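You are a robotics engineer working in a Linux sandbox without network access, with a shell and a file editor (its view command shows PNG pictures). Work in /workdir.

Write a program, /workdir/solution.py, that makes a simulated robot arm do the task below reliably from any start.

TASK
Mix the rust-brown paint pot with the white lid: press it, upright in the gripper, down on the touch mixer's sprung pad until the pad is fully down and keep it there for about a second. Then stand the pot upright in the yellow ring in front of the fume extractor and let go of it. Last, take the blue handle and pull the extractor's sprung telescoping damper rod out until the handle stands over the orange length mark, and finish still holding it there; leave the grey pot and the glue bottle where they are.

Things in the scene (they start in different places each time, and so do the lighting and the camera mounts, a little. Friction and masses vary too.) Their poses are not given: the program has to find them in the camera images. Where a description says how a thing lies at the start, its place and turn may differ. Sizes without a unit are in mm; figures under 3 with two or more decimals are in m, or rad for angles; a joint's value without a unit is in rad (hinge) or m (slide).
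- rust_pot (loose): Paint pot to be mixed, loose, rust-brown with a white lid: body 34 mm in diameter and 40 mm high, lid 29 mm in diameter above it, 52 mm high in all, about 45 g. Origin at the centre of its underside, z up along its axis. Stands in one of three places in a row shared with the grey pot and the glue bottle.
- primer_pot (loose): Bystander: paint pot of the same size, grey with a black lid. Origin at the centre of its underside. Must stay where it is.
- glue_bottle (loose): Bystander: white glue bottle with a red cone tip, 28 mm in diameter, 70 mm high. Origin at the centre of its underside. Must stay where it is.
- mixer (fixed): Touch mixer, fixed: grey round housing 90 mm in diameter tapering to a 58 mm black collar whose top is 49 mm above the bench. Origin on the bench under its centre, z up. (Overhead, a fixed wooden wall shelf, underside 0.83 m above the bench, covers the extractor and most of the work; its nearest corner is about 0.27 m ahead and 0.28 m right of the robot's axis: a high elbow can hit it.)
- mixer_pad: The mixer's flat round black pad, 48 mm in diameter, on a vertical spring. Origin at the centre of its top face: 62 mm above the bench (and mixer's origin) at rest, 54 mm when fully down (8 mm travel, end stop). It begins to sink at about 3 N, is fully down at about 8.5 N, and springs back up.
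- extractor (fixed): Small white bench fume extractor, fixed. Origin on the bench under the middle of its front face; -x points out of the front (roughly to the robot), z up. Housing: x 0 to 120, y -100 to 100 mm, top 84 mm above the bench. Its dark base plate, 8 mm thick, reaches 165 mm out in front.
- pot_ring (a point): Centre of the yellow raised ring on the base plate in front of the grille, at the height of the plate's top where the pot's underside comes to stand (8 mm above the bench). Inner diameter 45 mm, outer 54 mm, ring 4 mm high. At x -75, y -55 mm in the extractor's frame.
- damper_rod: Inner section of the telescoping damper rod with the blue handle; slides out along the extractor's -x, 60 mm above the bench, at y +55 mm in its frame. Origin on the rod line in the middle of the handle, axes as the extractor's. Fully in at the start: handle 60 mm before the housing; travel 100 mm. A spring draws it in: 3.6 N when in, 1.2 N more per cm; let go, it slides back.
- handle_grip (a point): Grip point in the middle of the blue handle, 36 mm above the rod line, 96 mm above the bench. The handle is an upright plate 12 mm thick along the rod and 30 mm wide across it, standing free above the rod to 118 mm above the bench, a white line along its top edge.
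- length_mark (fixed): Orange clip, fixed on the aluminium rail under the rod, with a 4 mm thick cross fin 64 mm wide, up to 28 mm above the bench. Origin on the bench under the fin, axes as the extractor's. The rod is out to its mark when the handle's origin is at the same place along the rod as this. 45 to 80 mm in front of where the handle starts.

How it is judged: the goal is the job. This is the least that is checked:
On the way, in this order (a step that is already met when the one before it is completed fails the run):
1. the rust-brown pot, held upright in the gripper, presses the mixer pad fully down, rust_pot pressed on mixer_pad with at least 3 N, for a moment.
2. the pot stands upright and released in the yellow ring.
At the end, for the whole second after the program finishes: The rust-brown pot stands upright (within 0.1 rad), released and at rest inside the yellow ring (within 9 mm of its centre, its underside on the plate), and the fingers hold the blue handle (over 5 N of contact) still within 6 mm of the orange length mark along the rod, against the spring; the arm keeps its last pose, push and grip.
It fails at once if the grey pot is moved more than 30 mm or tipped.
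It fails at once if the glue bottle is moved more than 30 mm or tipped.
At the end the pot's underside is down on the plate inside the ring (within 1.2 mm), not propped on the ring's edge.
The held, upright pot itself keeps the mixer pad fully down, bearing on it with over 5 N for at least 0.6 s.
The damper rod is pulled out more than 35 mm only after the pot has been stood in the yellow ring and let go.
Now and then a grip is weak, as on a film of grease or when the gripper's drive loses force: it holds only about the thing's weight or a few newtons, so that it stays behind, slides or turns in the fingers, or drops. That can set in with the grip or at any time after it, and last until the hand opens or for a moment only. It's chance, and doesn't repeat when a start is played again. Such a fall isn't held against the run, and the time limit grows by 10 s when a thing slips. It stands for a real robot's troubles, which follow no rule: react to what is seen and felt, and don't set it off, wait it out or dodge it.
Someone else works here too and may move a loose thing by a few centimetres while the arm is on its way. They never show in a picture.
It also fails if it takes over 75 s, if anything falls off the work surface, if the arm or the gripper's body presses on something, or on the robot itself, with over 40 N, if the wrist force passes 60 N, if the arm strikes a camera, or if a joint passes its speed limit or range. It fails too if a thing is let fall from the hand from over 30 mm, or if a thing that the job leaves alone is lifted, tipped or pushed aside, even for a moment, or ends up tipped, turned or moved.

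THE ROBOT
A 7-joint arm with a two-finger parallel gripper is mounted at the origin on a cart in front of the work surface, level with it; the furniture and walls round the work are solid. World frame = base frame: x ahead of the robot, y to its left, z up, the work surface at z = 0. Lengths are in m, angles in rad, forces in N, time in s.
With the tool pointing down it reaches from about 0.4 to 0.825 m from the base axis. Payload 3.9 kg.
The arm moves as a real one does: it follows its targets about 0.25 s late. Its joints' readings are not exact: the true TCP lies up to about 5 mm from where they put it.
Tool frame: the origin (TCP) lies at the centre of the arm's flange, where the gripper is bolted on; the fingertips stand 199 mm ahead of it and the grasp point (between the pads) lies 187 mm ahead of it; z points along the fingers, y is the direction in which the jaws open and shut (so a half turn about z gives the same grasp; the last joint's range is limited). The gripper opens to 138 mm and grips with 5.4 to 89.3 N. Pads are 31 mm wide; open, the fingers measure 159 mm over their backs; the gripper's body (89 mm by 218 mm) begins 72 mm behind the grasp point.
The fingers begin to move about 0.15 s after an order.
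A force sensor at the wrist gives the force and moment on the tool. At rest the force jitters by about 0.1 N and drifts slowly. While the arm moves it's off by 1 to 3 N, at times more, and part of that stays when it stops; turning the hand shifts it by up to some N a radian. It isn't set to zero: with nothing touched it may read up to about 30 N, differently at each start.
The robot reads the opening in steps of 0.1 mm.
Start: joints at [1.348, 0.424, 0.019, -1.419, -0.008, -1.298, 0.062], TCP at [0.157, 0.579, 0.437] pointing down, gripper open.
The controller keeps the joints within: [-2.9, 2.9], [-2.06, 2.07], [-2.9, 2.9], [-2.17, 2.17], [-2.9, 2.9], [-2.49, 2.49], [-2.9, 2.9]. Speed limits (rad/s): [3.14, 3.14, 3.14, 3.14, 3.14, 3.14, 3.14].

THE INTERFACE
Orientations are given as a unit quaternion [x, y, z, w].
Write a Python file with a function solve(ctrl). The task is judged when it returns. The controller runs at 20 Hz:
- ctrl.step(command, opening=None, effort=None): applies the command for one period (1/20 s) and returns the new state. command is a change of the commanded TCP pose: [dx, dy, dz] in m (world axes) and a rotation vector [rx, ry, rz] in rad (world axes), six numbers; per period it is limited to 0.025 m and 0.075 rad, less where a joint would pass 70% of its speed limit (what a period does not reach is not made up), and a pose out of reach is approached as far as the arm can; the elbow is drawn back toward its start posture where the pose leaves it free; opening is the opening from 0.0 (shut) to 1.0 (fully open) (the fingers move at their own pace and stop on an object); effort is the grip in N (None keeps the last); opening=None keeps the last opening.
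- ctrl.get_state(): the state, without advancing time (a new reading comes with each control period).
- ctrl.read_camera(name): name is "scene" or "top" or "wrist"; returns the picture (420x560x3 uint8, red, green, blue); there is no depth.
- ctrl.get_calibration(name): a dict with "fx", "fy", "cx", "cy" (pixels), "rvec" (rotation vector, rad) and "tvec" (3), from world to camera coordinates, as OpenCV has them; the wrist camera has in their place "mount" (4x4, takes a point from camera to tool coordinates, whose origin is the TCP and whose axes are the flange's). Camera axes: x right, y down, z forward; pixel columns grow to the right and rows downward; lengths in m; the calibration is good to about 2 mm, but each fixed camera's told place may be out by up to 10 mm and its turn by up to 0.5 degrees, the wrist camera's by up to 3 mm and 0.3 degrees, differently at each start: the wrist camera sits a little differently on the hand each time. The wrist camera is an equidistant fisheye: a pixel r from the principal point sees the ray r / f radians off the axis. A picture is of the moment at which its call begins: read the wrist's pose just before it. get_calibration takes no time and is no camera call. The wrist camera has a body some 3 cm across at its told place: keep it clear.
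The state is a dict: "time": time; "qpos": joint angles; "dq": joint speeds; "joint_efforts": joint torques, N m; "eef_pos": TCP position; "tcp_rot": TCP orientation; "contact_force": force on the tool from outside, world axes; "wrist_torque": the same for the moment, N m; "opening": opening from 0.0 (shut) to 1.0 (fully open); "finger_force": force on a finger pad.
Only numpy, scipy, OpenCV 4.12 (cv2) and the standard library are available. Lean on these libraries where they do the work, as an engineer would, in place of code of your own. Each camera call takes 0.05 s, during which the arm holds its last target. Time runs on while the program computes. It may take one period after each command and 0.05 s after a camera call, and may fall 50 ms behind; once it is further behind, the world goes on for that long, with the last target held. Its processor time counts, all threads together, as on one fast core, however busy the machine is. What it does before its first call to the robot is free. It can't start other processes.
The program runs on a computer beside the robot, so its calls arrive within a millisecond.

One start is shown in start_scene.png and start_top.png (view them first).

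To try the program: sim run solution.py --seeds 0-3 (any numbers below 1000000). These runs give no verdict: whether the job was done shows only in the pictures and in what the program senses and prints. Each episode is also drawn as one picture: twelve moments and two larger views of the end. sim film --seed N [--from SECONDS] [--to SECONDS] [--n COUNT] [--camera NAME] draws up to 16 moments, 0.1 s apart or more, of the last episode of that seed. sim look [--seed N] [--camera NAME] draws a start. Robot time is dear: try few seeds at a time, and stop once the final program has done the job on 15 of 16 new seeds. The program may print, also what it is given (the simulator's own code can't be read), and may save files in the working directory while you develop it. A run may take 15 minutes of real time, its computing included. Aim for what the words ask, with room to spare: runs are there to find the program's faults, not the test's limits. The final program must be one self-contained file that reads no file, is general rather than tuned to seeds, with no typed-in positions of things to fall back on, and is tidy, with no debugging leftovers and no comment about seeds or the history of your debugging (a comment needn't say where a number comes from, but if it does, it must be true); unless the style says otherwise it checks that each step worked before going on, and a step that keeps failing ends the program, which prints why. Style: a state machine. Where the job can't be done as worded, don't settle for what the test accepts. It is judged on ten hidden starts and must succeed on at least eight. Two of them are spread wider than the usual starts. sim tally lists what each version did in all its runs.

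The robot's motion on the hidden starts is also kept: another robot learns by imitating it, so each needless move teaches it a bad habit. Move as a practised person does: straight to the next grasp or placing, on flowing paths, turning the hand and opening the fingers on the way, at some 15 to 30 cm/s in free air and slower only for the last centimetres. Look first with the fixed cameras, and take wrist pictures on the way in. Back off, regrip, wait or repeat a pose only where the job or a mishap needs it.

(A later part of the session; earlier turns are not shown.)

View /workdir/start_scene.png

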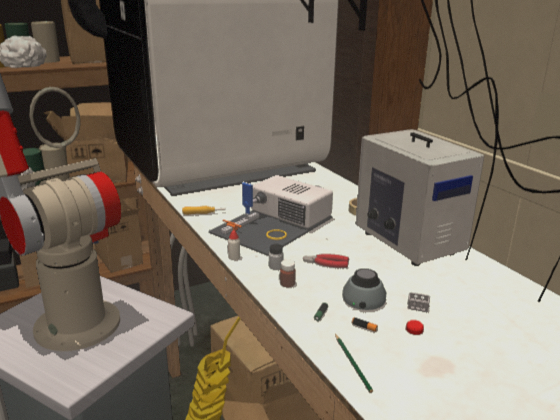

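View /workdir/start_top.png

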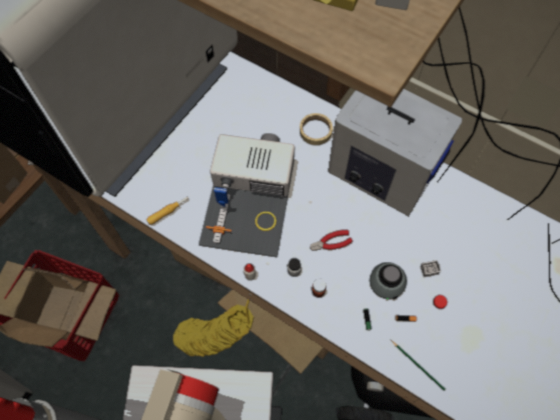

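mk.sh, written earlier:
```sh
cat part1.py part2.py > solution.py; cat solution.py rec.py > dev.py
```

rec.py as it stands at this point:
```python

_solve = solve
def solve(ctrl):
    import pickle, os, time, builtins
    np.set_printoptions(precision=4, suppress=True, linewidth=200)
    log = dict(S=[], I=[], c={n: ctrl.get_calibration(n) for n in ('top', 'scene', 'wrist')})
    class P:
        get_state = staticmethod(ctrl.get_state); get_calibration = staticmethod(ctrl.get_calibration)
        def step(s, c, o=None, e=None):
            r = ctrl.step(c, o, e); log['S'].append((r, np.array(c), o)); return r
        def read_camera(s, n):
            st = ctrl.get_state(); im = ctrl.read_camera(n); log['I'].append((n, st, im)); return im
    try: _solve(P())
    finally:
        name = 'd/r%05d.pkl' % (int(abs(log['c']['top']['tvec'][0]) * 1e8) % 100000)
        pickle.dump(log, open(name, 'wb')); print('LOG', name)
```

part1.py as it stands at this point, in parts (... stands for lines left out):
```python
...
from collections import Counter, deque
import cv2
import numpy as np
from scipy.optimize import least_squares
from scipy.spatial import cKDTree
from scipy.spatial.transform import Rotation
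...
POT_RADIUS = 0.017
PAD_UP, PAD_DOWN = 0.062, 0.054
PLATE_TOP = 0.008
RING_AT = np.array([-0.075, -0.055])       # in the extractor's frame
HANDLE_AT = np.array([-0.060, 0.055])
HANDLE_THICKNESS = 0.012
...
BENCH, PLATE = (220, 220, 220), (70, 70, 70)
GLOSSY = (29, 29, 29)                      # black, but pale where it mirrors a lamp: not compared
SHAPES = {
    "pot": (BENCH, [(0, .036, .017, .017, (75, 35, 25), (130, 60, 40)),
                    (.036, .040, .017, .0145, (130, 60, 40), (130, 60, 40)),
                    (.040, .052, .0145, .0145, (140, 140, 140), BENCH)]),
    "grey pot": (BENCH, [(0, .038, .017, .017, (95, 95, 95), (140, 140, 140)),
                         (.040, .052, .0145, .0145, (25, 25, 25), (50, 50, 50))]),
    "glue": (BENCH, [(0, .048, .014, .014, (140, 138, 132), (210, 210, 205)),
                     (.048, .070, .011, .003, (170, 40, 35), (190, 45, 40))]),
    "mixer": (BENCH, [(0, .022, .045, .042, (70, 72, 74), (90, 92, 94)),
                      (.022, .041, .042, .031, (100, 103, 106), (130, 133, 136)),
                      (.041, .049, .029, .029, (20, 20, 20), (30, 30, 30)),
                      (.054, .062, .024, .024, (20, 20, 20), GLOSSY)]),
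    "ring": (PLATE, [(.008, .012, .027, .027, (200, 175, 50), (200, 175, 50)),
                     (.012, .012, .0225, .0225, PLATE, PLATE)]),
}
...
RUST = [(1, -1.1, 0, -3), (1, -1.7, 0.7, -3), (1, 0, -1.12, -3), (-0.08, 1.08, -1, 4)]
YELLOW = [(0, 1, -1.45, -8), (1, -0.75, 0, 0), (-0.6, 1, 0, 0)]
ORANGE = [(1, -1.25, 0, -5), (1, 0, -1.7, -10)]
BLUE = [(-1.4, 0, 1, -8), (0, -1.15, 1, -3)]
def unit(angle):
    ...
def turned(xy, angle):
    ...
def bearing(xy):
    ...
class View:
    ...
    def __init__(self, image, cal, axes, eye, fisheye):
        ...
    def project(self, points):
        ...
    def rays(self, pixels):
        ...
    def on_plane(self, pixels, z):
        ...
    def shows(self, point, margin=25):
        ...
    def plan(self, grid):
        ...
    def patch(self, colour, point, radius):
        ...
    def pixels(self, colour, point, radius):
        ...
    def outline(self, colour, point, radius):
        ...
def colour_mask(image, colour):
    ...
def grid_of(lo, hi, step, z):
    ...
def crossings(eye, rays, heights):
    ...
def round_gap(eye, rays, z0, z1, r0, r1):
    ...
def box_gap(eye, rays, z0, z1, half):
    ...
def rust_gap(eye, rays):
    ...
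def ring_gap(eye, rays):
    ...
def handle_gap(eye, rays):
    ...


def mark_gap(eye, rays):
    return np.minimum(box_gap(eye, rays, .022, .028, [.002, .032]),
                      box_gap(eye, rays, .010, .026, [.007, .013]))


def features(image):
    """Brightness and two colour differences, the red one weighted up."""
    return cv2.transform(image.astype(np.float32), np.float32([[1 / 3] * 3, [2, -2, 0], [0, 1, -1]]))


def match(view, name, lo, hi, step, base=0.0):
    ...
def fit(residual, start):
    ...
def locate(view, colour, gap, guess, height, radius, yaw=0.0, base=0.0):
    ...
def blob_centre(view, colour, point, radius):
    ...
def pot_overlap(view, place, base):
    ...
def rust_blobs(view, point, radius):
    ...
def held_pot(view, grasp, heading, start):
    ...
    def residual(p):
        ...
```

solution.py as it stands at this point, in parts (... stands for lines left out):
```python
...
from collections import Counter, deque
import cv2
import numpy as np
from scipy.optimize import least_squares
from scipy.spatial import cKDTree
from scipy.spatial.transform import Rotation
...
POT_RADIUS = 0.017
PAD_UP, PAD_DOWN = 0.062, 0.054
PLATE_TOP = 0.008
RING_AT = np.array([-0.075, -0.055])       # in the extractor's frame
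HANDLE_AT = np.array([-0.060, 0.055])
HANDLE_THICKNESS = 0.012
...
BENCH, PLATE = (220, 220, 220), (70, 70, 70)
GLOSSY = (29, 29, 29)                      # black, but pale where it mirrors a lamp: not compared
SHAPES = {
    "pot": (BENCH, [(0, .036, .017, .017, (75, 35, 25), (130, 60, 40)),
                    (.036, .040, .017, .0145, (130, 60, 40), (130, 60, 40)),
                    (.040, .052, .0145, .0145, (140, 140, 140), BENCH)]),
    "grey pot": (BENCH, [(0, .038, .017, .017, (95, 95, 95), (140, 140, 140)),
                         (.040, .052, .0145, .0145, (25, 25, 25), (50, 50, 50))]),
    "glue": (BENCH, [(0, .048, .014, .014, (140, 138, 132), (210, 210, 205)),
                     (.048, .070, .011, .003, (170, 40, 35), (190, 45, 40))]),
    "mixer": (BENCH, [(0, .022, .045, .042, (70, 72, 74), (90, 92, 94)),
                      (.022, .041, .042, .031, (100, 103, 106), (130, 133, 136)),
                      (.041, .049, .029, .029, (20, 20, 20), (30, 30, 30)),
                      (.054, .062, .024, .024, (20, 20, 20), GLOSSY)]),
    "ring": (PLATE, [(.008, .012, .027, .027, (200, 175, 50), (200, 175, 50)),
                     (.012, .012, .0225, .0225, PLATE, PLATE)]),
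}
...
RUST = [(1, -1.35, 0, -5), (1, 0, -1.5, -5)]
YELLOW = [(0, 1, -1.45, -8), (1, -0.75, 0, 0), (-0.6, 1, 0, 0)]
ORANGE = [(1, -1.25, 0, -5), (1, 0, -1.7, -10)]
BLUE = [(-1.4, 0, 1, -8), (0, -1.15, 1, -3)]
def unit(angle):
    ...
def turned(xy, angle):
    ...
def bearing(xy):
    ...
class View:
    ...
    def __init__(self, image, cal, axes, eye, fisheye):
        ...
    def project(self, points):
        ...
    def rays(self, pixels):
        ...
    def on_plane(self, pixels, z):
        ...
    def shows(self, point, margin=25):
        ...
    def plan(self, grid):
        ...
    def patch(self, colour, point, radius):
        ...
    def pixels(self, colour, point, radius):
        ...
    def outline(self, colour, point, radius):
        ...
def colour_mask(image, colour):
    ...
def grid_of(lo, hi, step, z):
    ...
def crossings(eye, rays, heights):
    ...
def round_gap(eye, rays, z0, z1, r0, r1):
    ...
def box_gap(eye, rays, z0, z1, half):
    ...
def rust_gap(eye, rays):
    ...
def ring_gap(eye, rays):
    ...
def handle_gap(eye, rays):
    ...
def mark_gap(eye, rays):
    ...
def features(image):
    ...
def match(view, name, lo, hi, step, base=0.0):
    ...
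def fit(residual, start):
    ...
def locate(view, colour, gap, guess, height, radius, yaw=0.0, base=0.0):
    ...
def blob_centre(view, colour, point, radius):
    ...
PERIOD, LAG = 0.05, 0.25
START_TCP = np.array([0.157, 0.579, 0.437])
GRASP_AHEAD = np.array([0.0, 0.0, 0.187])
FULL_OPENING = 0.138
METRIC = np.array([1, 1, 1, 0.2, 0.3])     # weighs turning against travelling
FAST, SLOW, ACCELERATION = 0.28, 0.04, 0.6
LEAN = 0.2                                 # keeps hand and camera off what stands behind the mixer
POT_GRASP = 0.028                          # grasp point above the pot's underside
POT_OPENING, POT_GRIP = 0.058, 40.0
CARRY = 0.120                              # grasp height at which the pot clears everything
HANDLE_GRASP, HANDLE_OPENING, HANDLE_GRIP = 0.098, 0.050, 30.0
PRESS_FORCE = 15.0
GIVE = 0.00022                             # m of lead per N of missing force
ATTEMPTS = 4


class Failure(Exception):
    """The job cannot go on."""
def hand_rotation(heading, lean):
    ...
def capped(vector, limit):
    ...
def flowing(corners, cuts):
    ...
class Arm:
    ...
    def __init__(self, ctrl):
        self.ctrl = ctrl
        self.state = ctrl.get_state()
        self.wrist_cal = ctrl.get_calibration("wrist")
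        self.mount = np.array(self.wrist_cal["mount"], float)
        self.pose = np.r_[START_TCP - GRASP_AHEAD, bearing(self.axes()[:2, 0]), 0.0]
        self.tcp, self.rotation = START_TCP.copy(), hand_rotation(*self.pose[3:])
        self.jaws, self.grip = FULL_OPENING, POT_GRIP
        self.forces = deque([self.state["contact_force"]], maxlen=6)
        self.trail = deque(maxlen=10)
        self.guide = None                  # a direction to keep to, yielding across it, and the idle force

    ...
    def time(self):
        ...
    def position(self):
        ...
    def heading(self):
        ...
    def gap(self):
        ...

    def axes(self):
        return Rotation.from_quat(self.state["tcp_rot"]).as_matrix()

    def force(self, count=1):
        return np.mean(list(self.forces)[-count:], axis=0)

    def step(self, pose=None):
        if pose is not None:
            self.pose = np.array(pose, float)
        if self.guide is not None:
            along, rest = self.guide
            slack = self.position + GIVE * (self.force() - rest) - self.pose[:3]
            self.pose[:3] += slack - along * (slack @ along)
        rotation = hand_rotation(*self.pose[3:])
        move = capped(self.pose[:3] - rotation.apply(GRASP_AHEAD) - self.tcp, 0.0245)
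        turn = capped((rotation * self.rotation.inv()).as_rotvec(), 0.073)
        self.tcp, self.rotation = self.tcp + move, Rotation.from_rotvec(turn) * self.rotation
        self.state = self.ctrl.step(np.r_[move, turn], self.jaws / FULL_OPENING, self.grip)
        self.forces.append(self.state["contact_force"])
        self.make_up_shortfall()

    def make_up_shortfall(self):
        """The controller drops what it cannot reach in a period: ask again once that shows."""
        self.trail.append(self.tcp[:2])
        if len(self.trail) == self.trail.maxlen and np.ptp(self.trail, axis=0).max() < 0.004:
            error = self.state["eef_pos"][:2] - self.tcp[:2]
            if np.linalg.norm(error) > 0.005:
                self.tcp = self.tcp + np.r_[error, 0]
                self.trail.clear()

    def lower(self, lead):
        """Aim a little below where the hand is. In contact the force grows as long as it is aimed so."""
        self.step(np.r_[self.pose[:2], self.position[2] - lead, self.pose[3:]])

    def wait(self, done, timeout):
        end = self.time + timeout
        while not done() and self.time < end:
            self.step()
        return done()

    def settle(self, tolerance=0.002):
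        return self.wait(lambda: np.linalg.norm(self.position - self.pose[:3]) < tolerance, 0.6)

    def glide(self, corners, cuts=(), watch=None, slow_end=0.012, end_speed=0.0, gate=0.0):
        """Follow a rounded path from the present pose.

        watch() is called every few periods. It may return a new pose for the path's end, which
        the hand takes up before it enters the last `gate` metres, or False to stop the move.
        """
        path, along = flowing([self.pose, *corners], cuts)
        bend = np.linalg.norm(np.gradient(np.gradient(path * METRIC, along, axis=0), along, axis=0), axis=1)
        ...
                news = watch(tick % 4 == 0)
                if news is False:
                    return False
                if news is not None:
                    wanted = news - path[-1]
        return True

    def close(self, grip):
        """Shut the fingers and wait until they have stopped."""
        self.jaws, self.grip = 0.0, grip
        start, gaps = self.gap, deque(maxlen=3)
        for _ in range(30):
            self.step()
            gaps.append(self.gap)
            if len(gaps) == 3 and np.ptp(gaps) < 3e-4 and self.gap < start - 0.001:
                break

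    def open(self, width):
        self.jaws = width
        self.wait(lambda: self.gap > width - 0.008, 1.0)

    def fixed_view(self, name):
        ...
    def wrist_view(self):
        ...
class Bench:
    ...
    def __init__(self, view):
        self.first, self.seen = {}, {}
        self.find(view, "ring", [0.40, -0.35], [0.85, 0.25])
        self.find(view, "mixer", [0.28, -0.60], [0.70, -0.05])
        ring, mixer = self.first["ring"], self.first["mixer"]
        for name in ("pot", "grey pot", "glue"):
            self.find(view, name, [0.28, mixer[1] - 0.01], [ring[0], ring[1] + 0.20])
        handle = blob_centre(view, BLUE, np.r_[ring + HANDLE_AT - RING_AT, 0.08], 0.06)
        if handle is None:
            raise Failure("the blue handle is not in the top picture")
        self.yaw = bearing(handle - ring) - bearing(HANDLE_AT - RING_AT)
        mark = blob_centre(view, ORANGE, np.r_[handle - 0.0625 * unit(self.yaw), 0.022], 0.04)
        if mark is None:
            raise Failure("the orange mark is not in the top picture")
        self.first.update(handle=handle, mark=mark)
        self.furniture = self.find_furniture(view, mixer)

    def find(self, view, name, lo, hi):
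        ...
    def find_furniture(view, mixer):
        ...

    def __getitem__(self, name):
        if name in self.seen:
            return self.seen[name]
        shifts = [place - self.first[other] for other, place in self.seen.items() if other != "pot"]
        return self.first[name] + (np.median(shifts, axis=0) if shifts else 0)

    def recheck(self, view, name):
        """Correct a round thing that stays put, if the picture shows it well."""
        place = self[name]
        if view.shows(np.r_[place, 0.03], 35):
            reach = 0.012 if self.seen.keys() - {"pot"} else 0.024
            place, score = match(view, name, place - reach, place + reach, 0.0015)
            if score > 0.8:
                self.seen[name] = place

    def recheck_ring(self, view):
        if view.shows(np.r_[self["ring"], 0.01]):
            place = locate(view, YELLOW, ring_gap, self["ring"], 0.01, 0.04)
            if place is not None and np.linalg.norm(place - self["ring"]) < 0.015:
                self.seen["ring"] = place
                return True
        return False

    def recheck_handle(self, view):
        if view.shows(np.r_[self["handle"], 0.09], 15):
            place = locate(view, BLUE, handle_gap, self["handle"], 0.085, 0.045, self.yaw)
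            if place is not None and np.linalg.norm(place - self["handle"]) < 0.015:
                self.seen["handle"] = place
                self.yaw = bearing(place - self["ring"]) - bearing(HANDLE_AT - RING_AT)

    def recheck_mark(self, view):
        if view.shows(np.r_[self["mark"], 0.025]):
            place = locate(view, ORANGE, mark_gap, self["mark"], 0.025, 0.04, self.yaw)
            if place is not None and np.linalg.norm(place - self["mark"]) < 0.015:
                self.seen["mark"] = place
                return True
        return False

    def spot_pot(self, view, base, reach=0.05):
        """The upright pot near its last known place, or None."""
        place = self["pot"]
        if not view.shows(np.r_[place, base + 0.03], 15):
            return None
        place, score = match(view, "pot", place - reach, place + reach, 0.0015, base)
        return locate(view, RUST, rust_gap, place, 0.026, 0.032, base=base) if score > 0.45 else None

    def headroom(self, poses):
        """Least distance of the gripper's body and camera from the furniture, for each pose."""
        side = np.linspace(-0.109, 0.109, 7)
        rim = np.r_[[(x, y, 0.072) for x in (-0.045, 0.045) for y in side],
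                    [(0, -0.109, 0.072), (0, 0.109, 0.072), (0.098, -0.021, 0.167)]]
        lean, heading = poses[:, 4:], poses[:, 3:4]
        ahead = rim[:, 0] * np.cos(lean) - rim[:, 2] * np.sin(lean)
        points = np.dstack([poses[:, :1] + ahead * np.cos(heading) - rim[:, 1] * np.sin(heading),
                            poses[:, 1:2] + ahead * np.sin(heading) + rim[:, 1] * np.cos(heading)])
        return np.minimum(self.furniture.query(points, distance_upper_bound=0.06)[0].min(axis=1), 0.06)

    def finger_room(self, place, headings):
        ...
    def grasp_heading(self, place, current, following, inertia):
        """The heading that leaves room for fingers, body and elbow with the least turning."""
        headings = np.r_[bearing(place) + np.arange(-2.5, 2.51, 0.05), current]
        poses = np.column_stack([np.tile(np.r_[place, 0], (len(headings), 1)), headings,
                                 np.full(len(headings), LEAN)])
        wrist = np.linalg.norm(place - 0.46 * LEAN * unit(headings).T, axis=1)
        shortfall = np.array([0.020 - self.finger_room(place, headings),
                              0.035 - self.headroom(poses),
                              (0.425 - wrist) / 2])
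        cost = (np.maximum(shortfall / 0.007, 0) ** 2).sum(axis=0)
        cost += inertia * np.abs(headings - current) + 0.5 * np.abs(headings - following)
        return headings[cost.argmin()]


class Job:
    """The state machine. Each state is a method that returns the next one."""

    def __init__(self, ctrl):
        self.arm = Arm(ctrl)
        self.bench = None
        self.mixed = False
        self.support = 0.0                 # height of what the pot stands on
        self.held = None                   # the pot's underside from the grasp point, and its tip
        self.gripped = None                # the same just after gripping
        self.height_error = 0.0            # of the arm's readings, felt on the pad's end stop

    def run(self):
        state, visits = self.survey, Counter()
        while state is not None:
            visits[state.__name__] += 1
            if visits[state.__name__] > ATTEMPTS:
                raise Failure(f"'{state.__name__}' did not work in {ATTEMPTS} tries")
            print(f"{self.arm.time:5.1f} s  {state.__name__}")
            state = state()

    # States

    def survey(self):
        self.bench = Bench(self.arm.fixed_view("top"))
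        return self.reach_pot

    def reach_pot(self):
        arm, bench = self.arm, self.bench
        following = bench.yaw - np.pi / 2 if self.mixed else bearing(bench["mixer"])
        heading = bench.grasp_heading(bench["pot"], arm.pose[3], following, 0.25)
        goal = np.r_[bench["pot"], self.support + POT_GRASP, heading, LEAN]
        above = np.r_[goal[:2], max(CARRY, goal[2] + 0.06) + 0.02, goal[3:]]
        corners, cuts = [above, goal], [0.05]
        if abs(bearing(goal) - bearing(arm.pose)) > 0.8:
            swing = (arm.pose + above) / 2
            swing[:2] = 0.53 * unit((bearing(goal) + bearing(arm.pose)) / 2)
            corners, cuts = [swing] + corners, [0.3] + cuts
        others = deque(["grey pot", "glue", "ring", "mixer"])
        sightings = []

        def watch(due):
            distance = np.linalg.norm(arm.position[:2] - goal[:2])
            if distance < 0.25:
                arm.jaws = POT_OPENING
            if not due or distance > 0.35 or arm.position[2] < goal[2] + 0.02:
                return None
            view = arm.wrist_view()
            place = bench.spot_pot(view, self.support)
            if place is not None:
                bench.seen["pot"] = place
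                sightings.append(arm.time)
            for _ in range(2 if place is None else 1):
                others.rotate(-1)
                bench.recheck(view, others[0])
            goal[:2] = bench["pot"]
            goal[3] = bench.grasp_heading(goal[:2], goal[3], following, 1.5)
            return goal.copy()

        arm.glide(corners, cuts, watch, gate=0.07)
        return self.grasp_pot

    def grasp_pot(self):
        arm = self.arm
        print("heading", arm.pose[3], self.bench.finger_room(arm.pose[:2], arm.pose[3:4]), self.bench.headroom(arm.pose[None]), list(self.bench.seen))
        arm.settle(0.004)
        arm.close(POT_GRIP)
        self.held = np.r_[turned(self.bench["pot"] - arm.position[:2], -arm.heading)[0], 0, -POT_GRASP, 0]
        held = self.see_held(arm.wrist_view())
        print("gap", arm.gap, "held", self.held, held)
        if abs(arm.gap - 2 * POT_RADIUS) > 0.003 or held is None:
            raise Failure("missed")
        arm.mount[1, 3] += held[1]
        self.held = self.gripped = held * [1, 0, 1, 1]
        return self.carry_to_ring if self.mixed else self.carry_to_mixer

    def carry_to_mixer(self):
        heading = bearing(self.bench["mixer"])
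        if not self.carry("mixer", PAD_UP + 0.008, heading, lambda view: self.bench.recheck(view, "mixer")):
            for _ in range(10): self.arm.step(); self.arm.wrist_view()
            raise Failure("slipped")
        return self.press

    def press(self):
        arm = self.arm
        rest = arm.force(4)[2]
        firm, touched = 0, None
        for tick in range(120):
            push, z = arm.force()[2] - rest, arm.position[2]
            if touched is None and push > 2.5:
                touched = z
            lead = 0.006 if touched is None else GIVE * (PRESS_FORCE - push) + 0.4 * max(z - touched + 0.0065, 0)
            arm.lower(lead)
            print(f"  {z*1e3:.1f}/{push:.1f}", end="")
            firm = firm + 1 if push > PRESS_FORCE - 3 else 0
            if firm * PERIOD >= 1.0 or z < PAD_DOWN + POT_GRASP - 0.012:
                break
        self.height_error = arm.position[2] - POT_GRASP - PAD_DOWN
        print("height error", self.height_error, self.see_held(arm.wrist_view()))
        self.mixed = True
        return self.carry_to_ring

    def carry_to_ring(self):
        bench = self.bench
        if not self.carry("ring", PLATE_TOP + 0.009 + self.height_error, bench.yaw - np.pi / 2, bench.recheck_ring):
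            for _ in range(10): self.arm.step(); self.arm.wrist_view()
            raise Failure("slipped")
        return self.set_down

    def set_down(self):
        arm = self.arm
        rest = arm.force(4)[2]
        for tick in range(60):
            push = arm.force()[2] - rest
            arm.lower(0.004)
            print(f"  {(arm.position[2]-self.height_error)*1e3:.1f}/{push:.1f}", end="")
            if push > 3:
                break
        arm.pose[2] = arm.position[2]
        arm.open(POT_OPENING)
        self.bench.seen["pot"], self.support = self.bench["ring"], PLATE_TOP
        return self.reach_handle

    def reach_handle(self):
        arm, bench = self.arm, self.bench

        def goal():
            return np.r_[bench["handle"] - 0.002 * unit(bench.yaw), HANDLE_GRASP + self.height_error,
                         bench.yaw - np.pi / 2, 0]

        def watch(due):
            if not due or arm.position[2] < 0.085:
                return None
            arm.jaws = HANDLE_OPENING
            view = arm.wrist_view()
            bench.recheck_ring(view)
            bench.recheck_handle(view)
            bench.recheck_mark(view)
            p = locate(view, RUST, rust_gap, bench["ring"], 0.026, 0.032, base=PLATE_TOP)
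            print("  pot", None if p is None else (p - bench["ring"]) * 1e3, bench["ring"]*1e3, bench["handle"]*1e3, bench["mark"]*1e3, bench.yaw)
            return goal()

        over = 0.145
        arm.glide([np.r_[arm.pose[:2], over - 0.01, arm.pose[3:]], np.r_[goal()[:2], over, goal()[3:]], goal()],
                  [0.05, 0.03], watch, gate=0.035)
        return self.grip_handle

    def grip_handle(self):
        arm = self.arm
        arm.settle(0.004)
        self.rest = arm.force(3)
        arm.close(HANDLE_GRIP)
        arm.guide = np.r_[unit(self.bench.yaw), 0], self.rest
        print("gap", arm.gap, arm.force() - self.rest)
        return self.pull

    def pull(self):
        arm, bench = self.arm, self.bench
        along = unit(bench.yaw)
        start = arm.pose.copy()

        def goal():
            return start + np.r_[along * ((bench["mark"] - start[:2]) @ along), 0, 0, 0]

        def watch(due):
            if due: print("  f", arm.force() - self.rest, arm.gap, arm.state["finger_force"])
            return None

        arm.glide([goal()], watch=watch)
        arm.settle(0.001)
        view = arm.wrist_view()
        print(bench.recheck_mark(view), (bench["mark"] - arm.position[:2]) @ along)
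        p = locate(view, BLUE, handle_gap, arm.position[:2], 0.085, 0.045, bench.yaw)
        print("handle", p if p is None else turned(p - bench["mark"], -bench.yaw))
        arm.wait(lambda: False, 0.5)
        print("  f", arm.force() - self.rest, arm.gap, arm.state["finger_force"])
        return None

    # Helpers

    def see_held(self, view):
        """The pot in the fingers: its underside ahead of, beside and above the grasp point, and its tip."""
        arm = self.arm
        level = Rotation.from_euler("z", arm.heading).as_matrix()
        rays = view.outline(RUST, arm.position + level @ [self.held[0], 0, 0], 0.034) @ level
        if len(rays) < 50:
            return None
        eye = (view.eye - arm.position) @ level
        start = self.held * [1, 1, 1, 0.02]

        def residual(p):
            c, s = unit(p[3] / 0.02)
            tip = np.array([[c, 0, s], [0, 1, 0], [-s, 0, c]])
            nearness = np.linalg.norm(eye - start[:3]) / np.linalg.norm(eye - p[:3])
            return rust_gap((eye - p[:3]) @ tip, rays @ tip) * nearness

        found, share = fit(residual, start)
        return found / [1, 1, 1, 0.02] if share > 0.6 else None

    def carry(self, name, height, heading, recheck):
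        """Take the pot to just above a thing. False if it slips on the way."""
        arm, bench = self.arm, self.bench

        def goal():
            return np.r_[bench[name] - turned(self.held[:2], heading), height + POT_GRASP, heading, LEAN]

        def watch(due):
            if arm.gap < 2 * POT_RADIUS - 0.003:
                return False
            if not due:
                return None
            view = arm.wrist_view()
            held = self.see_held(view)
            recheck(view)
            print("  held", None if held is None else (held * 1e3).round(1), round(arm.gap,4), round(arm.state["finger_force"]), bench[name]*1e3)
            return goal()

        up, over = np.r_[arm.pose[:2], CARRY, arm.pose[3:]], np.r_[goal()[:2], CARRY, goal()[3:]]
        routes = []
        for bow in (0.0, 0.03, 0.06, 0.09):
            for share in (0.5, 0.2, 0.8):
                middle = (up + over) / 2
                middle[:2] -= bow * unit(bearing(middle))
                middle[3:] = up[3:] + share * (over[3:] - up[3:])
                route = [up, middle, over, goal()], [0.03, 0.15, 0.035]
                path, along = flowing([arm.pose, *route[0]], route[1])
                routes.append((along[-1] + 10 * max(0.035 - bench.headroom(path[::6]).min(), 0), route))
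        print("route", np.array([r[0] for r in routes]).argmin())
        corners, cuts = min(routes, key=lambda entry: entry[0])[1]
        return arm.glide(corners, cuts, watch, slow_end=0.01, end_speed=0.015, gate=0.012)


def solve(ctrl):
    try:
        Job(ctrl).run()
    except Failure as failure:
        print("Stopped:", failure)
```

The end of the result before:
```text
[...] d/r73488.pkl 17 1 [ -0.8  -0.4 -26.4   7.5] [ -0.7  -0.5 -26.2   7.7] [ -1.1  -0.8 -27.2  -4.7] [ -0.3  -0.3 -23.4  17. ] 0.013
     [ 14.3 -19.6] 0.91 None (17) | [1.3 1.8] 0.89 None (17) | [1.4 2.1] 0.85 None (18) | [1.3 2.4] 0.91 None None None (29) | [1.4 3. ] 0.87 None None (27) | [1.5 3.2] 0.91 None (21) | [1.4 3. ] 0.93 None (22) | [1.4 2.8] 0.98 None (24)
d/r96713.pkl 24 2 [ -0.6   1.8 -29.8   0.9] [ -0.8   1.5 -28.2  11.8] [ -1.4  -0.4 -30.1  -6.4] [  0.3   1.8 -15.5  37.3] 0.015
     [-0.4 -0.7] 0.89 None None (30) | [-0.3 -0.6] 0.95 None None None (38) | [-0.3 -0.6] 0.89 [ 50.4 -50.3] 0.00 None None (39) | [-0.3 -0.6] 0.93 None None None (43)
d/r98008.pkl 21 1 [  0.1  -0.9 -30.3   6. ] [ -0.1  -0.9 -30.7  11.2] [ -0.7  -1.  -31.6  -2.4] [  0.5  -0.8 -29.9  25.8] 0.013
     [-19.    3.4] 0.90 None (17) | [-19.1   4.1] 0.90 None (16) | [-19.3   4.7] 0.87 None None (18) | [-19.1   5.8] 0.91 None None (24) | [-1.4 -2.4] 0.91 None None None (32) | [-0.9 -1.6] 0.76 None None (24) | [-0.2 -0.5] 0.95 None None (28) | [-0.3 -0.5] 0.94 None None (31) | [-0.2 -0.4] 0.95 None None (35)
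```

```bash
cd /workdir; python3 - <<'E'
s=open('part2.py').read()
def sub(a,b,new):
    global s
    i=s.index(a);j=s.index(b,i);s=s[:i]+new+s[j:]
def rep(a,b):
    global s
    assert s.count(a)==1,(a,s.count(a));s=s.replace(a,b)
sub("PRESS_FORCE = 15.0","ATTEMPTS",'''PRESS_FORCE, PAD_DOWN_FORCE = 15.0, 10.5
GIVE, CREEP = 0.00018, 0.0003              # yielding to a force: m per N, and m/s per N
''')
rep("HANDLE_GRIP = 0.098","HANDLE_GRIP = 0.099")
rep('''        self.trail = deque(maxlen=10)
        self.guide = None                  # a direction to keep to, yielding across it, and the idle force
''','''        self.trail = deque(maxlen=8)
        self.touching = False
        self.guide = None                  # a direction to keep to, and the force read with no load
        self.yielded = np.zeros(3)
''')
sub("    def step(self, pose","    def wait(self",'''    def step(self, pose=None):
        if pose is not None:
            self.pose = np.array(pose, float)
        rotation = hand_rotation(*self.pose[3:])
        move = capped(self.pose[:3] + self.yielded - rotation.apply(GRASP_AHEAD) - self.tcp, 0.0245)
        turn = capped((rotation * self.rotation.inv()).as_rotvec(), 0.073)
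        self.tcp, self.rotation = self.tcp + move, Rotation.from_rotvec(turn) * self.rotation
        self.state = self.ctrl.step(np.r_[move, turn], self.jaws / FULL_OPENING, self.grip)
        self.forces.append(self.state["contact_force"])
        self.trail.append(self.pose[:2].copy())
        if self.guide is not None:
            self.yield_to_guide()
        elif not self.touching and np.ptp(self.trail, axis=0).max() < 0.003:
            # The arm settles a little off its target: take that up once it has stopped travelling.
            self.tcp[:2] += 0.08 * capped(self.position[:2] - self.pose[:2], 0.01)

    def yield_to_guide(self):
        """Give way to forces across the guide, so that the arm does not fight the rod's bearing."""
        along, idle = self.guide
        give = GIVE * (self.forces[-1] - self.forces[-2]) + CREEP * PERIOD * (self.forces[-1] - idle)
        self.yielded = capped(self.yielded + give - along * (give @ along), 0.01)

    def leave_guide(self):
        self.pose[:3] += self.yielded
        self.guide, self.yielded = None, np.zeros(3)

    def rise(self, height):
        self.step(self.pose + [0, 0, height, 0, 0])

    def feel_down(self, force, floor, speed):
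        """Lower the hand until it bears with a force or is down at a height. Gives the idle force."""
        idle = self.force(4)[2]
        while self.force()[2] - idle < force and self.position[2] > floor and self.pose[2] > floor - 0.012:
            self.touching = self.touching or self.force()[2] - idle > 2.5
            self.rise(-speed * PERIOD)
        self.touching = True
        self.pose[2] += 0.8 * speed * LAG
        return idle

''')
sub("    def settle(","    def glide",'''    def settle(self, tolerance):
        return self.wait(lambda: np.linalg.norm(self.position - self.pose[:3]) < tolerance, 0.6)

''')
sub("    def glide","    def close(",'''    def glide(self, corners, cuts=(), watch=None, top_speed=FAST, end_speed=0.0, gate=0.0):
        """Follow a rounded path from the present pose, slowly over its last centimetre.

        watch(due) is called each period; due says that it is time for a picture. It may return a
        new end pose, which the hand takes up before it enters the last `gate` metres, or False
        to stop the move. Gives whether the end was reached.
        """
        path, along = flowing([self.pose, *corners], cuts)
        bend = np.linalg.norm(np.gradient(np.gradient(path * METRIC, along, axis=0), along, axis=0), axis=1)
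        limit = np.minimum(top_speed, np.sqrt(0.9 / (bend + 1e-6)))
        limit[along > along[-1] - 0.01] = SLOW
        limit[-1] = end_speed
        gated = np.where(along >= along[-1] - gate, 0.0, limit)
        shift, wanted, drift = np.zeros(5), np.zeros(5), np.zeros(5)
        s, speed, tick, then = 0.0, 0.0, 0, self.time - PERIOD
        self.touching = False
        while s < along[-1] or np.linalg.norm(wanted - shift) > 0.001:
            dt, then = min(self.time - then, 2 * PERIOD), self.time
            pending = np.linalg.norm(wanted - shift)
            aim = capped((wanted - shift) / 0.15, min(0.2, np.sqrt(ACCELERATION * pending)))
            drift += capped(aim - drift, ACCELERATION * dt)
            shift += drift * dt
            limits, least = (gated, 0.0) if pending > 0.005 else (limit, 0.01)
            ahead = along >= s
            room = np.maximum(along[ahead] - s - speed * dt / 2, 0)
            allowed = np.sqrt(limits[ahead] ** 2 + 2 * ACCELERATION * room).min()
            speed = min(speed + ACCELERATION * dt, max(allowed, least))
            s = min(s + speed * dt, along[-1])
            self.step(np.array([np.interp(s, along, column) for column in path.T]) + shift / METRIC)
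            tick += 1
            news = watch(tick % 4 == 0) if watch else None
            if news is False:
                return False
            if news is not None:
                wanted = (news - path[-1]) * METRIC
        return True

''')
rep("self.wait(lambda: self.gap > width - 0.008, 1.0)","self.wait(lambda: abs(self.gap - width) < 0.008, 1.0)")
sub("    def recheck(self","    def recheck_handle",'''    def recheck(self, view, name):
        """Correct a thing that stays put, if the picture shows it well. Gives whether it did."""
        guess = self[name]
        height = {"ring": 0.01, "handle": 0.085}.get(name, 0.025)
        if not view.shows(np.r_[guess, height], 35 if name == "mixer" else 20):
            return False
        reach = 0.012 if self.seen.keys() - {"pot"} else 0.025
        if name in OUTLINES:
            place = locate(view, *OUTLINES[name], guess, height, 0.03 + reach, self.yaw)
        else:
            place, score = match(view, name, guess - reach, guess + reach, 0.0015)
            place = place if score > 0.77 else None
        if place is None or np.abs(place - guess).max() > reach:
            return False
        self.seen[name] = place
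        return True

    def recheck_yaw(self):
        """The extractor's turn, from where the ring lies relative to the handle and the mark."""
        pull = np.linalg.norm(self["mark"] - self["handle"])
        model = np.array([RING_AT, HANDLE_AT, HANDLE_AT - [pull, 0]]) @ [1, 1j]
        found = np.array([self["ring"], self["handle"], self["mark"]]) @ [1, 1j]
        self.yaw = np.angle(np.vdot(model - model.mean(), found - found.mean()))

    def support(self, place):
        """Height of the surface at a place."""
        if np.linalg.norm(place - self["mixer"]) < 0.024:
            return PAD_UP
        x, y = turned(place - self["ring"], -self.yaw) + RING_AT
        return PLATE_TOP if -0.165 < x < 0 and abs(y) < 0.1 else 0.0

    def spot_pot(self, view, reach):
        """Look for the upright pot round its last known place. Gives whether it was found."""
        last = np.r_[self["pot"], self.support(self["pot"]) + 0.03]
        guesses = [view.on_plane(pixel, height + 0.03)[0]
                   for pixel in rust_blobs(view, last, reach)[:2 if reach < 0.1 else 8]
                   for height in {0.0, self.support(view.on_plane(pixel, PAD_UP + 0.03)[0])}]
        for guess in guesses + [last[:2]]:
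            base = self.support(guess)
            place = locate(view, RUST, rust_gap, guess, 0.026, 0.032, base=base)
            if place is not None and pot_overlap(view, place, base) > 0.6:
                self.seen["pot"] = place
                return True
        return False

''')
sub("    def recheck_handle","    def headroom","")
rep('''        self.yaw = bearing(handle - ring) - bearing(HANDLE_AT - RING_AT)
        mark = blob_centre(view, ORANGE, np.r_[handle - 0.0625 * unit(self.yaw), 0.022], 0.04)''','''        outward = -unit(bearing(handle - ring) - bearing(HANDLE_AT - RING_AT))
        mark = blob_centre(view, ORANGE, np.r_[handle + 0.0625 * outward, 0.022], 0.045)''')
rep('''        self.first.update(handle=handle, mark=mark)
''','''        self.first.update(handle=handle, mark=mark)
        self.yaw = 0.0
        self.recheck_yaw()
''')
rep("0.46 * LEAN","0.33 * LEAN")
sub("class Job:","def solve(",'''class Job:
    """The state machine. Each state is a method that returns the next one."""

    def __init__(self, ctrl):
        self.arm = Arm(ctrl)
        self.bench = None
        self.mixed = False
        self.gripped = None                # the pot in the fingers (see held_pot) when it was gripped
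        self.sightings = deque(maxlen=3)   # and in the latest pictures
        self.sole = POT_GRASP              # hand's height reading less the underside's, as gripped
        self.taken_from = None
        self.handle_home = None

    def run(self):
        state, visits = self.survey, Counter()
        while state is not None:
            visits[state.__name__] += 1
            if visits[state.__name__] > ATTEMPTS:
                raise Failure(f"{state.__name__} did not work in {ATTEMPTS} tries")
            print(f"{self.arm.time:5.1f} s  {state.__name__}")
            state = state()

    def survey(self):
        self.bench = Bench(self.arm.fixed_view("top"))
        return self.reach_pot

    def reach_pot(self):
        """Bring the open fingers round the pot, following it if it is moved."""
        arm, bench = self.arm, self.bench
        following = bench.yaw - np.pi / 2 if self.mixed else bearing(bench["mixer"])
        away = np.linalg.norm(arm.pose[:2] - bench["pot"])
        heading = bench.grasp_heading(bench["pot"], arm.pose[3], following, 0.15 if away > 0.3 else 1.5)
        goal = np.r_[bench["pot"], bench.support(bench["pot"]) + POT_GRASP, heading, LEAN]
        direct = away < 0.008 and abs(heading - arm.pose[3]) < 0.15
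        clear = arm.pose[2] if direct else max(CARRY, goal[2] + 0.06)
        corners, cuts = [np.r_[goal[:2], min(clear + 0.025, max(clear, arm.pose[2])), goal[3:]], goal], [0.05]
        if arm.pose[2] < clear:
            corners, cuts = [np.r_[arm.pose[:2], clear, arm.pose[3:]]] + corners, [0.025, 0.025]
        elif away > 0.3:                   # swing round the robot's base
            swing = (arm.pose + corners[0]) / 2
            swing[:2] = 0.53 * unit((bearing(goal) + bearing(arm.pose)) / 2)
            corners, cuts = [swing] + corners, [0.3] + cuts
        others = ["grey pot", "glue", "ring", "mixer"]
        last_seen = arm.time if away < 0.3 else -np.inf

        def watch(due):
            nonlocal last_seen
            distance = np.linalg.norm(arm.position[:2] - goal[:2])
            if distance < 0.25:
                arm.jaws = POT_OPENING
            if not due or distance > 0.35 or arm.position[2] < goal[2] + 0.02:
                return None
            view = arm.wrist_view()
            if view.shows(np.r_[bench["pot"], goal[2]], 15) and bench.spot_pot(view, 0.08):
                last_seen = arm.time
            unseen = [name for name in others if name not in bench.seen]
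            for name in unseen or others[:1]:
                bench.recheck(view, name)
            others.append(others.pop(0))
            jump = np.linalg.norm(bench["pot"] - goal[:2])
            low = arm.pose[2] < CARRY - 0.02 and distance < 0.03
            if low and (jump > 0.008 or arm.time - last_seen > 1.5):
                return False
            goal[:2] = bench["pot"]
            if not low:
                goal[3] = bench.grasp_heading(goal[:2], goal[3], following, 1.5)
            return goal.copy()

        return self.grasp_pot if arm.glide(corners, cuts, watch, gate=0.07) else self.find_pot

    def grasp_pot(self):
        arm, bench = self.arm, self.bench
        arm.settle(0.005)
        arm.close(POT_GRIP)
        self.taken_from = bench["pot"]
        self.sole = arm.position[2] - bench.support(bench["pot"])
        expected = np.r_[turned(bench["pot"] - arm.position[:2], -arm.heading)[0], 0, -self.sole, 0]
        held = held_pot(arm.wrist_view(), arm.position, arm.heading, expected)
        if abs(arm.gap - 2 * POT_RADIUS) > 0.003 or abs(expected[0]) > 0.012:
            return self.find_pot
        self.gripped = expected
        if held is not None and np.abs(held - expected)[:2].max() < 0.006:
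            arm.mount[1, 3] += held[1]     # the jaws centre the pot: the rest is the camera's error
            self.gripped = held * [1, 0, 1, 1]
        self.sightings.extend([self.gripped] * 3)
        if self.mixed:
            return self.carry_to_ring
        return self.press if bench.support(bench["pot"]) == PAD_UP else self.carry_to_mixer

    def carry_to_mixer(self):
        return self.press if self.carry("mixer", PAD_UP, bearing(self.bench["mixer"])) else self.check_grip

    def press(self):
        """Push the pad on to its end stop and keep it there for a second."""
        arm = self.arm
        floor = PAD_DOWN + self.underside() - 0.007
        idle = arm.feel_down(PAD_DOWN_FORCE, floor, 0.018)
        heights, missing, end = [], PRESS_FORCE - PAD_DOWN_FORCE, arm.time + 3.0
        while len(heights) * PERIOD < 1.0 and arm.position[2] > floor and arm.time < end:
            push = arm.force()[2] - idle
            arm.rise(GIVE * (missing - PRESS_FORCE + push) - CREEP * PERIOD * (PRESS_FORCE - push))
            missing = PRESS_FORCE - push
            heights = heights + [arm.position[2]] if push > PAD_DOWN_FORCE else []
            if heights and np.ptp(heights) > 0.001:
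                heights = []
        if len(heights) * PERIOD < 1.0 or not self.holding():
            arm.touching = True
            while arm.force()[2] - idle > 2.0 and arm.position[2] < PAD_UP + self.underside():
                arm.rise(0.02 * PERIOD)
            self.bench.seen["pot"] = self.pot_place()
            arm.open(POT_OPENING)
            return self.find_pot
        self.sole += arm.position[2] - PAD_DOWN - self.underside()
        self.mixed = True
        return self.carry_to_ring

    def carry_to_ring(self):
        arrived = self.carry("ring", PLATE_TOP, self.bench.yaw - np.pi / 2)
        return self.set_down if arrived else self.check_grip

    def set_down(self):
        """Lower the pot on to the plate and let go, unless it has come down on the ring's edge."""
        arm, bench = self.arm, self.bench
        level = PLATE_TOP + self.underside()
        arm.feel_down(3.0, level - 0.005, 0.018)
        high = arm.position[2] > level + 0.0025
        if self.holding() and np.linalg.norm(self.pot_place() - bench["ring"]) > (0.0025 if high else 0.005):
            arm.glide([arm.pose + [0, 0, 0.012, 0, 0]])
            return self.carry_to_ring
        bench.seen["pot"] = self.pot_place()
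        arm.open(POT_OPENING)
        return self.reach_handle

    def check_grip(self):
        """The pot has moved in the fingers: go on with it, stand it down again, or look for it."""
        arm = self.arm
        arm.wait(lambda: arm.gap < 0.02, 0.3)
        self.bench.seen["pot"] = self.pot_place()
        if not self.holding():
            return self.find_pot
        for _ in range(3):
            self.watch_held(arm.wrist_view())
        if abs(self.tipped()) > 0.08 or np.linalg.norm(arm.position[:2] - self.taken_from) < 0.015:
            return self.put_back
        return self.carry_to_ring if self.mixed else self.carry_to_mixer

    def put_back(self):
        """Stand the pot where it was taken from and let go, to grip it afresh."""
        arm, bench = self.arm, self.bench
        bench.seen["pot"] = self.taken_from
        base = bench.support(self.taken_from)
        heading = bench.grasp_heading(self.taken_from, arm.pose[3], arm.pose[3], 1.5)
        if self.carry("pot", base, heading) or self.holding():
            arm.feel_down(3.0, base + self.underside() - 0.008, 0.02)
            bench.seen["pot"] = self.pot_place()
        return self.find_pot

    def find_pot(self):
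        """Open the hand and look for the pot: from here first, then from higher up."""
        arm, bench = self.arm, self.bench
        arm.open(POT_OPENING)
        lost_at, heading = bench["pot"], arm.pose[3]
        for shift in (None, 0.0, -0.12, 0.10):
            if shift is not None:
                post = np.r_[lost_at + shift * unit(heading), 0.22, heading, LEAN]
                post[:2] = unit(bearing(post)) * np.clip(np.linalg.norm(post[:2]), 0.47, 0.7)
                arm.glide([np.r_[arm.pose[:2], 0.22, arm.pose[3:]], post], [0.06])
                arm.settle(0.01)
            for _ in range(4):
                before = bench["pot"]
                if not bench.spot_pot(arm.wrist_view(), 0.3):
                    break
                if np.linalg.norm(bench["pot"] - before) < 0.003:
                    return self.reach_pot
                arm.wait(lambda: False, 0.15)
        raise Failure("the pot is not to be seen standing upright")

    def reach_handle(self):
        """Move over to the handle, checking on the way that the pot stands in the ring."""
        arm, bench = self.arm, self.bench
        offsets = []

        def goal():
            return np.r_[bench["handle"] - 0.002 * unit(bench.yaw), HANDLE_GRASP, bench.yaw - np.pi / 2, 0]

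        def watch(due):
            if not due or arm.position[2] < 0.085:
                return None
            arm.jaws = HANDLE_OPENING
            view = arm.wrist_view()
            if bench.recheck(view, "ring") and len(offsets) < 3:
                place = locate(view, RUST, rust_gap, bench["pot"], 0.026, 0.032, base=PLATE_TOP)
                offsets.append(np.inf if place is None else np.linalg.norm(place - bench["ring"]))
            if len(offsets) == 3 and np.median(offsets) > 0.0065:
                return False
            if bench.recheck(view, "handle") & bench.recheck(view, "mark"):
                bench.recheck_yaw()
            return goal()

        over = HANDLE_GRASP + 0.046
        corners = [np.r_[arm.pose[:2], over - 0.01, arm.pose[3:]], np.r_[goal()[:2], over, goal()[3:]], goal()]
        if not arm.glide(corners, [0.05, 0.03], watch, gate=0.035):
            return self.find_pot
        self.handle_home = arm.pose.copy()
        return self.grip_handle

    def grip_handle(self):
        arm = self.arm
        arm.settle(0.005)
        arm.guide = np.r_[unit(self.bench.yaw), 0], arm.force(3)
        arm.close(HANDLE_GRIP)
        return self.pull if self.holding_handle() else self.return_rod

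    def pull(self):
        """Draw the rod out, and finish once a picture shows the hand still over the mark."""
        arm, bench = self.arm, self.bench
        along = np.r_[unit(bench.yaw), 0, 0, 0]
        error = (bench["mark"] - arm.pose[:2]) @ along[:2] * 1.03     # the spring holds the arm back a little
        for _ in range(ATTEMPTS):
            if not arm.glide([arm.pose + error * along], watch=lambda due: self.holding_handle() and None,
                             top_speed=0.15):
                return self.return_rod
            arm.wait(lambda: False, 0.45)
            bench.recheck(arm.wrist_view(), "mark")
            if not self.holding_handle():
                return self.return_rod
            error = (bench["mark"] - arm.position[:2]) @ along[:2]
            if abs(error) < 0.002:
                return None
        raise Failure("the handle does not stay over the mark")

    def return_rod(self):
        """The grip on the handle is poor: let the rod in gently and open the hand."""
        arm = self.arm
        arm.glide([self.handle_home], top_speed=0.15)
        arm.settle(0.005)
        arm.open(HANDLE_OPENING)
        arm.leave_guide()
        if self.bench.recheck(arm.wrist_view(), "handle"):
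            self.handle_home[:2] = self.bench["handle"] - 0.002 * unit(self.bench.yaw)
        arm.glide([self.handle_home])
        return self.grip_handle

    # What is known of the grip

    def holding(self):
        return self.arm.gap > 0.025

    def holding_handle(self):
        return bool(abs(self.arm.gap - HANDLE_THICKNESS) < 0.003 and self.arm.state["finger_force"] > 10)

    def held(self):
        return np.median(self.sightings, axis=0)

    def watch_held(self, view):
        held = held_pot(view, self.arm.position, self.arm.heading, self.held())
        if held is not None:
            self.sightings.append(held)

    def tipped(self):
        return self.held()[3] - self.gripped[3]

    def underside(self):
        """How far the pot's underside is below the hand's height reading."""
        slid = self.gripped[2] - self.held()[2]
        if self.arm.gap < 2 * POT_RADIUS - 0.003:          # it hangs by its lid
            slid = max(slid, 0.022)
        return self.sole + (slid if abs(slid) > 0.006 else 0.0)

    def pot_place(self):
        return self.arm.position[:2] + turned(self.held()[:2], self.arm.heading)

    def carry(self, name, base, heading):
        """Take the pot to just above a thing. Gives False if it slips on the way."""
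        arm, bench = self.arm, self.bench
        underside, gap, tipped = self.underside(), arm.gap, self.tipped()
        lean = LEAN + (tipped if abs(tipped) > 0.08 else 0.0)

        def goal():
            offset = turned(self.held()[:2], heading)
            return np.r_[bench[name] - offset, base + underside + 0.009, heading, lean]

        def watch(due):
            if due:
                view = arm.wrist_view()
                self.watch_held(view)
                if name != "pot":
                    bench.recheck(view, name)
            if arm.gap < gap - 0.003 or abs(self.underside() - underside) > 0.008 or abs(self.tipped() - tipped) > 0.1:
                return False
            return goal()

        if np.linalg.norm(goal()[:2] - arm.pose[:2]) < 0.015:
            corners, cuts = [goal()], []
        else:
            corners, cuts = self.route(goal(), max(CARRY - POT_GRASP + underside, arm.pose[2]))
        return arm.glide(corners, cuts, watch, end_speed=0.018, gate=0.012)

    def route(self, goal, height):
        """The shortest way up, across and down that keeps the hand clear of the furniture."""
        start = self.arm.pose
        up, over = np.r_[start[:2], height, start[3:]], np.r_[goal[:2], height, goal[3:]]
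        cuts, routes = [0.03, 0.15, 0.035], []
        for bow in (0.0, 0.03, 0.06, 0.09):
            for turned_by in (0.5, 0.2, 0.8):
                middle = (up + over) / 2
                middle[:2] -= bow * unit(bearing(middle))
                middle[3:] = up[3:] + turned_by * (over[3:] - up[3:])
                corners = [up, middle, over, goal]
                path, along = flowing([start, *corners], cuts)
                routes.append((along[-1] + 10 * max(0.035 - self.bench.headroom(path[::6]).min(), 0), corners))
        return min(routes, key=lambda route: route[0])[1], cuts


''')
open('part2.py','w').write(s)
s=open('part1.py').read()
rep('''def features(image)''','''OUTLINES = {"ring": (YELLOW, ring_gap), "handle": (BLUE, handle_gap), "mark": (ORANGE, mark_gap)}


def features(image)''')
open('part1.py','w').write(s)
E
cat > rec.py <<'E'

FAULT = None
def solve(ctrl):
    import pickle
    np.set_printoptions(precision=1, suppress=True, linewidth=200)
    log = dict(S=[], I=[], c={n: ctrl.get_calibration(n) for n in ('top', 'scene', 'wrist')}, T=[])
    class P:
        get_state = staticmethod(ctrl.get_state); get_calibration = staticmethod(ctrl.get_calibration)
        def step(s, c, o=None, e=None):
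            if FAULT: c, o, e = FAULT(job, log, c, o, e)
            r = ctrl.step(c, o, e); log['S'].append((r, np.array(c), o, job.arm.pose.copy(), log['T'][-1][1])); return r
        def read_camera(s, n):
            st = ctrl.get_state(); im = ctrl.read_camera(n); log['I'].append((n, st, im)); return im
    job = Job(P())
    def wrap(name):
        f = getattr(job, name)
        def g():
            a, b = job.arm, job.bench; t = a.time; log['T'].append((t, name)); n0 = len(log['S']); f0 = a.force(4)
            r = f(); S = log['S'][n0:]; msg = ''
            if name == 'reach_pot':
                low = [np.linalg.norm(s['eef_pos'][:2] + Rotation.from_quat(s['tcp_rot']).apply(GRASP_AHEAD)[:2] - a.pose[:2]) for s, *_ in S if s['eef_pos'][2] < .27]
                msg = f"h {a.pose[3]:.2f} room {b.finger_room(a.pose[:2], a.pose[3:4]) * 1e3} head {b.headroom(a.pose[None]) * 1e3} lat {max(low + [0]) * 1e3:.1f} q4 {a.state['qpos'][3]:.2f} {list(b.seen)}"
            if name == 'grasp_pot' and job.gripped is not None: msg = f"{job.gripped * 1e3} sole {job.sole * 1e3:.1f}"
            if name.startswith('carry'): msg = f"held {job.held() * 1e3} head {b.headroom(np.array([s[3] for s in S])).min() * 1e3:.0f} {'mixer' in b.seen}"
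            if name == 'press': msg = f"sole {job.sole * 1e3:.1f} F {np.array([s[0]['contact_force'][2] for s in S])[-30::2] - f0[2]}"
            if name == 'set_down': msg = f"dz {(a.position[2] - PLATE_TOP - job.underside()) * 1e3:.1f} off {(b['pot'] - b['ring']) * 1e3}"
            if name == 'reach_handle':
                v = [x for x in log['I'] if x[0] == 'wrist'][-2]; ax = Rotation.from_quat(v[1]['tcp_rot']).as_matrix()
                v = View(v[2], a.wrist_cal, ax @ a.mount[:3, :3], v[1]['eef_pos'] + ax @ a.mount[:3, 3], True)
                log['v'] = (v.axes, v.eye, b['pot'], b['ring'])
                msg = f"{list(b.seen)} yaw {b.yaw:.3f} pull {turned(b['mark'] - b['handle'], -b.yaw) * 1e3}"
            if name == 'pull' and a.guide: msg = f"err {turned(b['mark'] - a.position[:2], -b.yaw) * 1e3} F {a.force() - a.guide[1]} yld {a.yielded * 1e3} ff {a.state['finger_force']:.0f}"
            if msg: print('         ', msg)
            return r
        g.__name__ = name; setattr(job, name, g)
    for n in 'survey reach_pot grasp_pot carry_to_mixer press carry_to_ring set_down check_grip put_back find_pot reach_handle grip_handle pull return_rod stand_up reach_fallen'.split():
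        if hasattr(job, n): wrap(n)
    try: job.run()
    except Failure as e: print('Stopped:', e)
    finally:
        name = 'd/s%05d.pkl' % (int(abs(log['c']['top']['tvec'][0]) * 1e8) % 100000)
        pickle.dump(log, open(name, 'wb')); print('LOG', name)
E
sh mk.sh; sim run dev.py --seeds 4-7
```

```text
seed 4: ran (21.45 s, 0.15 s of it while the program computed)
  peaks (forces smoothed over 0.04 s; joint_speed as a share of its limit): {'wrist_N': 19.87, 'joint_speed': 0.44}
  printed:
      0.0 s  survey
      0.2 s  reach_pot
              h 1.83 room [21.] head [60.] lat 4.0 q4 -1.92 ['glue', 'ring', 'pot', 'grey pot']
      5.0 s  grasp_pot
              [ -2.   -0.  -32.1  17.9] sole 28.6
      5.6 s  carry_to_mixer
              held [ -2.4  -0.  -32.4  20. ] head 60 False
      8.4 s  press
              sole 28.7 F [12.8 20.9 13.5  8.7 10.3 12.6 13.  12.4 12.5 12.9 13.1 13.2 13.3 13.6 13.7]
     11.1 s  carry_to_ring
              held [ -1.9  -0.2 -31.9   9.1] head 0 False
     13.7 s  set_down
              dz 6.4 off [-229.4 -196.8]
     14.5 s  carry_to_ring
              held [ -1.6  -0.2 -31.9   7.8] head 1 False
     14.8 s  set_down
              dz -1.6 off [-0.1 -0.4]
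     15.8 s  reach_handle
              ['glue', 'ring', 'pot', 'grey pot', 'mark'] yaw -0.164 pull [-61.3  -1.6]
     17.5 s  grip_handle
     18.1 s  pull
              err [-0.3 -0.3] F [10.8  1.3  0.6] yld [0.3 1.7 2.5] ff 30
    LOG d/s26752.pkl
seed 5: ran (19.54 s, 0.19 s of it while the program computed)
  peaks (forces smoothed over 0.04 s; joint_speed as a share of its limit): {'wrist_N': 14.28, 'joint_speed': 0.39}
  printed:
      0.0 s  survey
      0.2 s  reach_pot
              h -0.72 room [54.2] head [60.] lat 6.6 q4 -2.01 ['pot', 'grey pot', 'glue', 'ring', 'mixer']
      5.2 s  grasp_pot
              [ -0.2  -0.  -29.6   8.2] sole 28.6
      5.9 s  carry_to_mixer
              held [  0.   -0.  -30.    2.1] head 52 True
      7.4 s  press
              sole 28.8 F [10.7 15.6 12.2 10.  10.3 11.1 11.6 11.7 11.9 12.  12.2 12.4 12.5 12.6 12.8]
     10.1 s  carry_to_ring
              held [  0.1  -0.1 -29.5   2.4] head 45 True
     12.7 s  set_down
              dz -3.3 off [-0.8 -0.1]
     13.8 s  reach_handle
              ['pot', 'grey pot', 'glue', 'ring', 'mixer', 'mark', 'handle'] yaw -0.075 pull [-77.3   2. ]
     15.6 s  grip_handle
     16.2 s  pull
              err [-0.4  1.1] F [13.2  0.1 -2.5] yld [ 0.1  0.9 -1.7] ff 30
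    LOG d/s70402.pkl
seed 6: ran (18.57 s, 0.17 s of it while the program computed)
  peaks (forces smoothed over 0.04 s; joint_speed as a share of its limit): {'wrist_N': 28.13, 'joint_speed': 0.43}
  printed:
      0.0 s  survey
      0.2 s  reach_pot
              h -0.68 room [53.2] head [60.] lat 8.3 q4 -1.80 ['pot', 'ring', 'grey pot', 'mixer']
      5.1 s  grasp_pot
              [  1.   -0.  -25.7  11.5] sole 27.9
      5.7 s  carry_to_mixer
              held [  1.2   0.  -26.4   3. ] head 60 True
      7.3 s  press
              sole 27.9 F [ 3.   4.1  4.9  6.4  7.6 18.9 23.6 26.  25.4 21.5 19.9 19.8 19.7 19.9 19.2]
      9.5 s  carry_to_ring
              held [  1.5  -0.1 -26.5   2.2] head 0 True
     12.0 s  set_down
              dz -2.2 off [-0.7 -0.8]
     13.1 s  reach_handle
              ['pot', 'ring', 'grey pot', 'mixer', 'mark', 'handle'] yaw -0.040 pull [-45.4   1.2]
     14.9 s  grip_handle
     15.4 s  pull
              err [0.1 1.1] F [9.4 0.4 0.1] yld [0.  0.6 1.1] ff 30
    LOG d/s50641.pkl
seed 7: ran (19.38 s, 0.18 s of it while the program computed)
  peaks (forces smoothed over 0.04 s; joint_speed as a share of its limit): {'wrist_N': 21.81, 'joint_speed': 0.51}
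  printed:
      0.0 s  survey
      0.2 s  reach_pot
              h -1.49 room [79.7] head [60.] lat 6.0 q4 -2.05 ['pot', 'glue', 'grey pot', 'ring']
      4.8 s  grasp_pot
              [  0.7   0.  -29.5  22.3] sole 28.8
      5.4 s  carry_to_mixer
              held [  1.    0.1 -29.2  17.5] head 48 False
      7.7 s  press
              sole 29.0 F [ 2.6  3.8  4.9  6.1  7.3 14.8 17.8 19.1 20.4 21.8 21.9 20.  19.  18.6 18.3]
     10.0 s  carry_to_ring
              held [  1.7  -0.4 -26.8  14.8] head 45 False
     12.5 s  set_down
              dz -2.7 off [-1.  -0.7]
     13.6 s  reach_handle
              ['pot', 'glue', 'grey pot', 'ring', 'mark'] yaw -0.116 pull [-74.   -3.3]
     15.3 s  grip_handle
     15.9 s  pull
              err [ 0.2 -2.6] F [11.9 -0.6  0.4] yld [0.  0.3 2.3] ff 30
    LOG d/s97890.pkl
seed 4 drawn, picture: /workdir/pics/film_29_4.png
seed 5 drawn, picture: /workdir/pics/film_29_5.png
seed 6 drawn, picture: /workdir/pics/film_29_6.png
seed 7 drawn, picture: /workdir/pics/film_29_7.png
4 run
```

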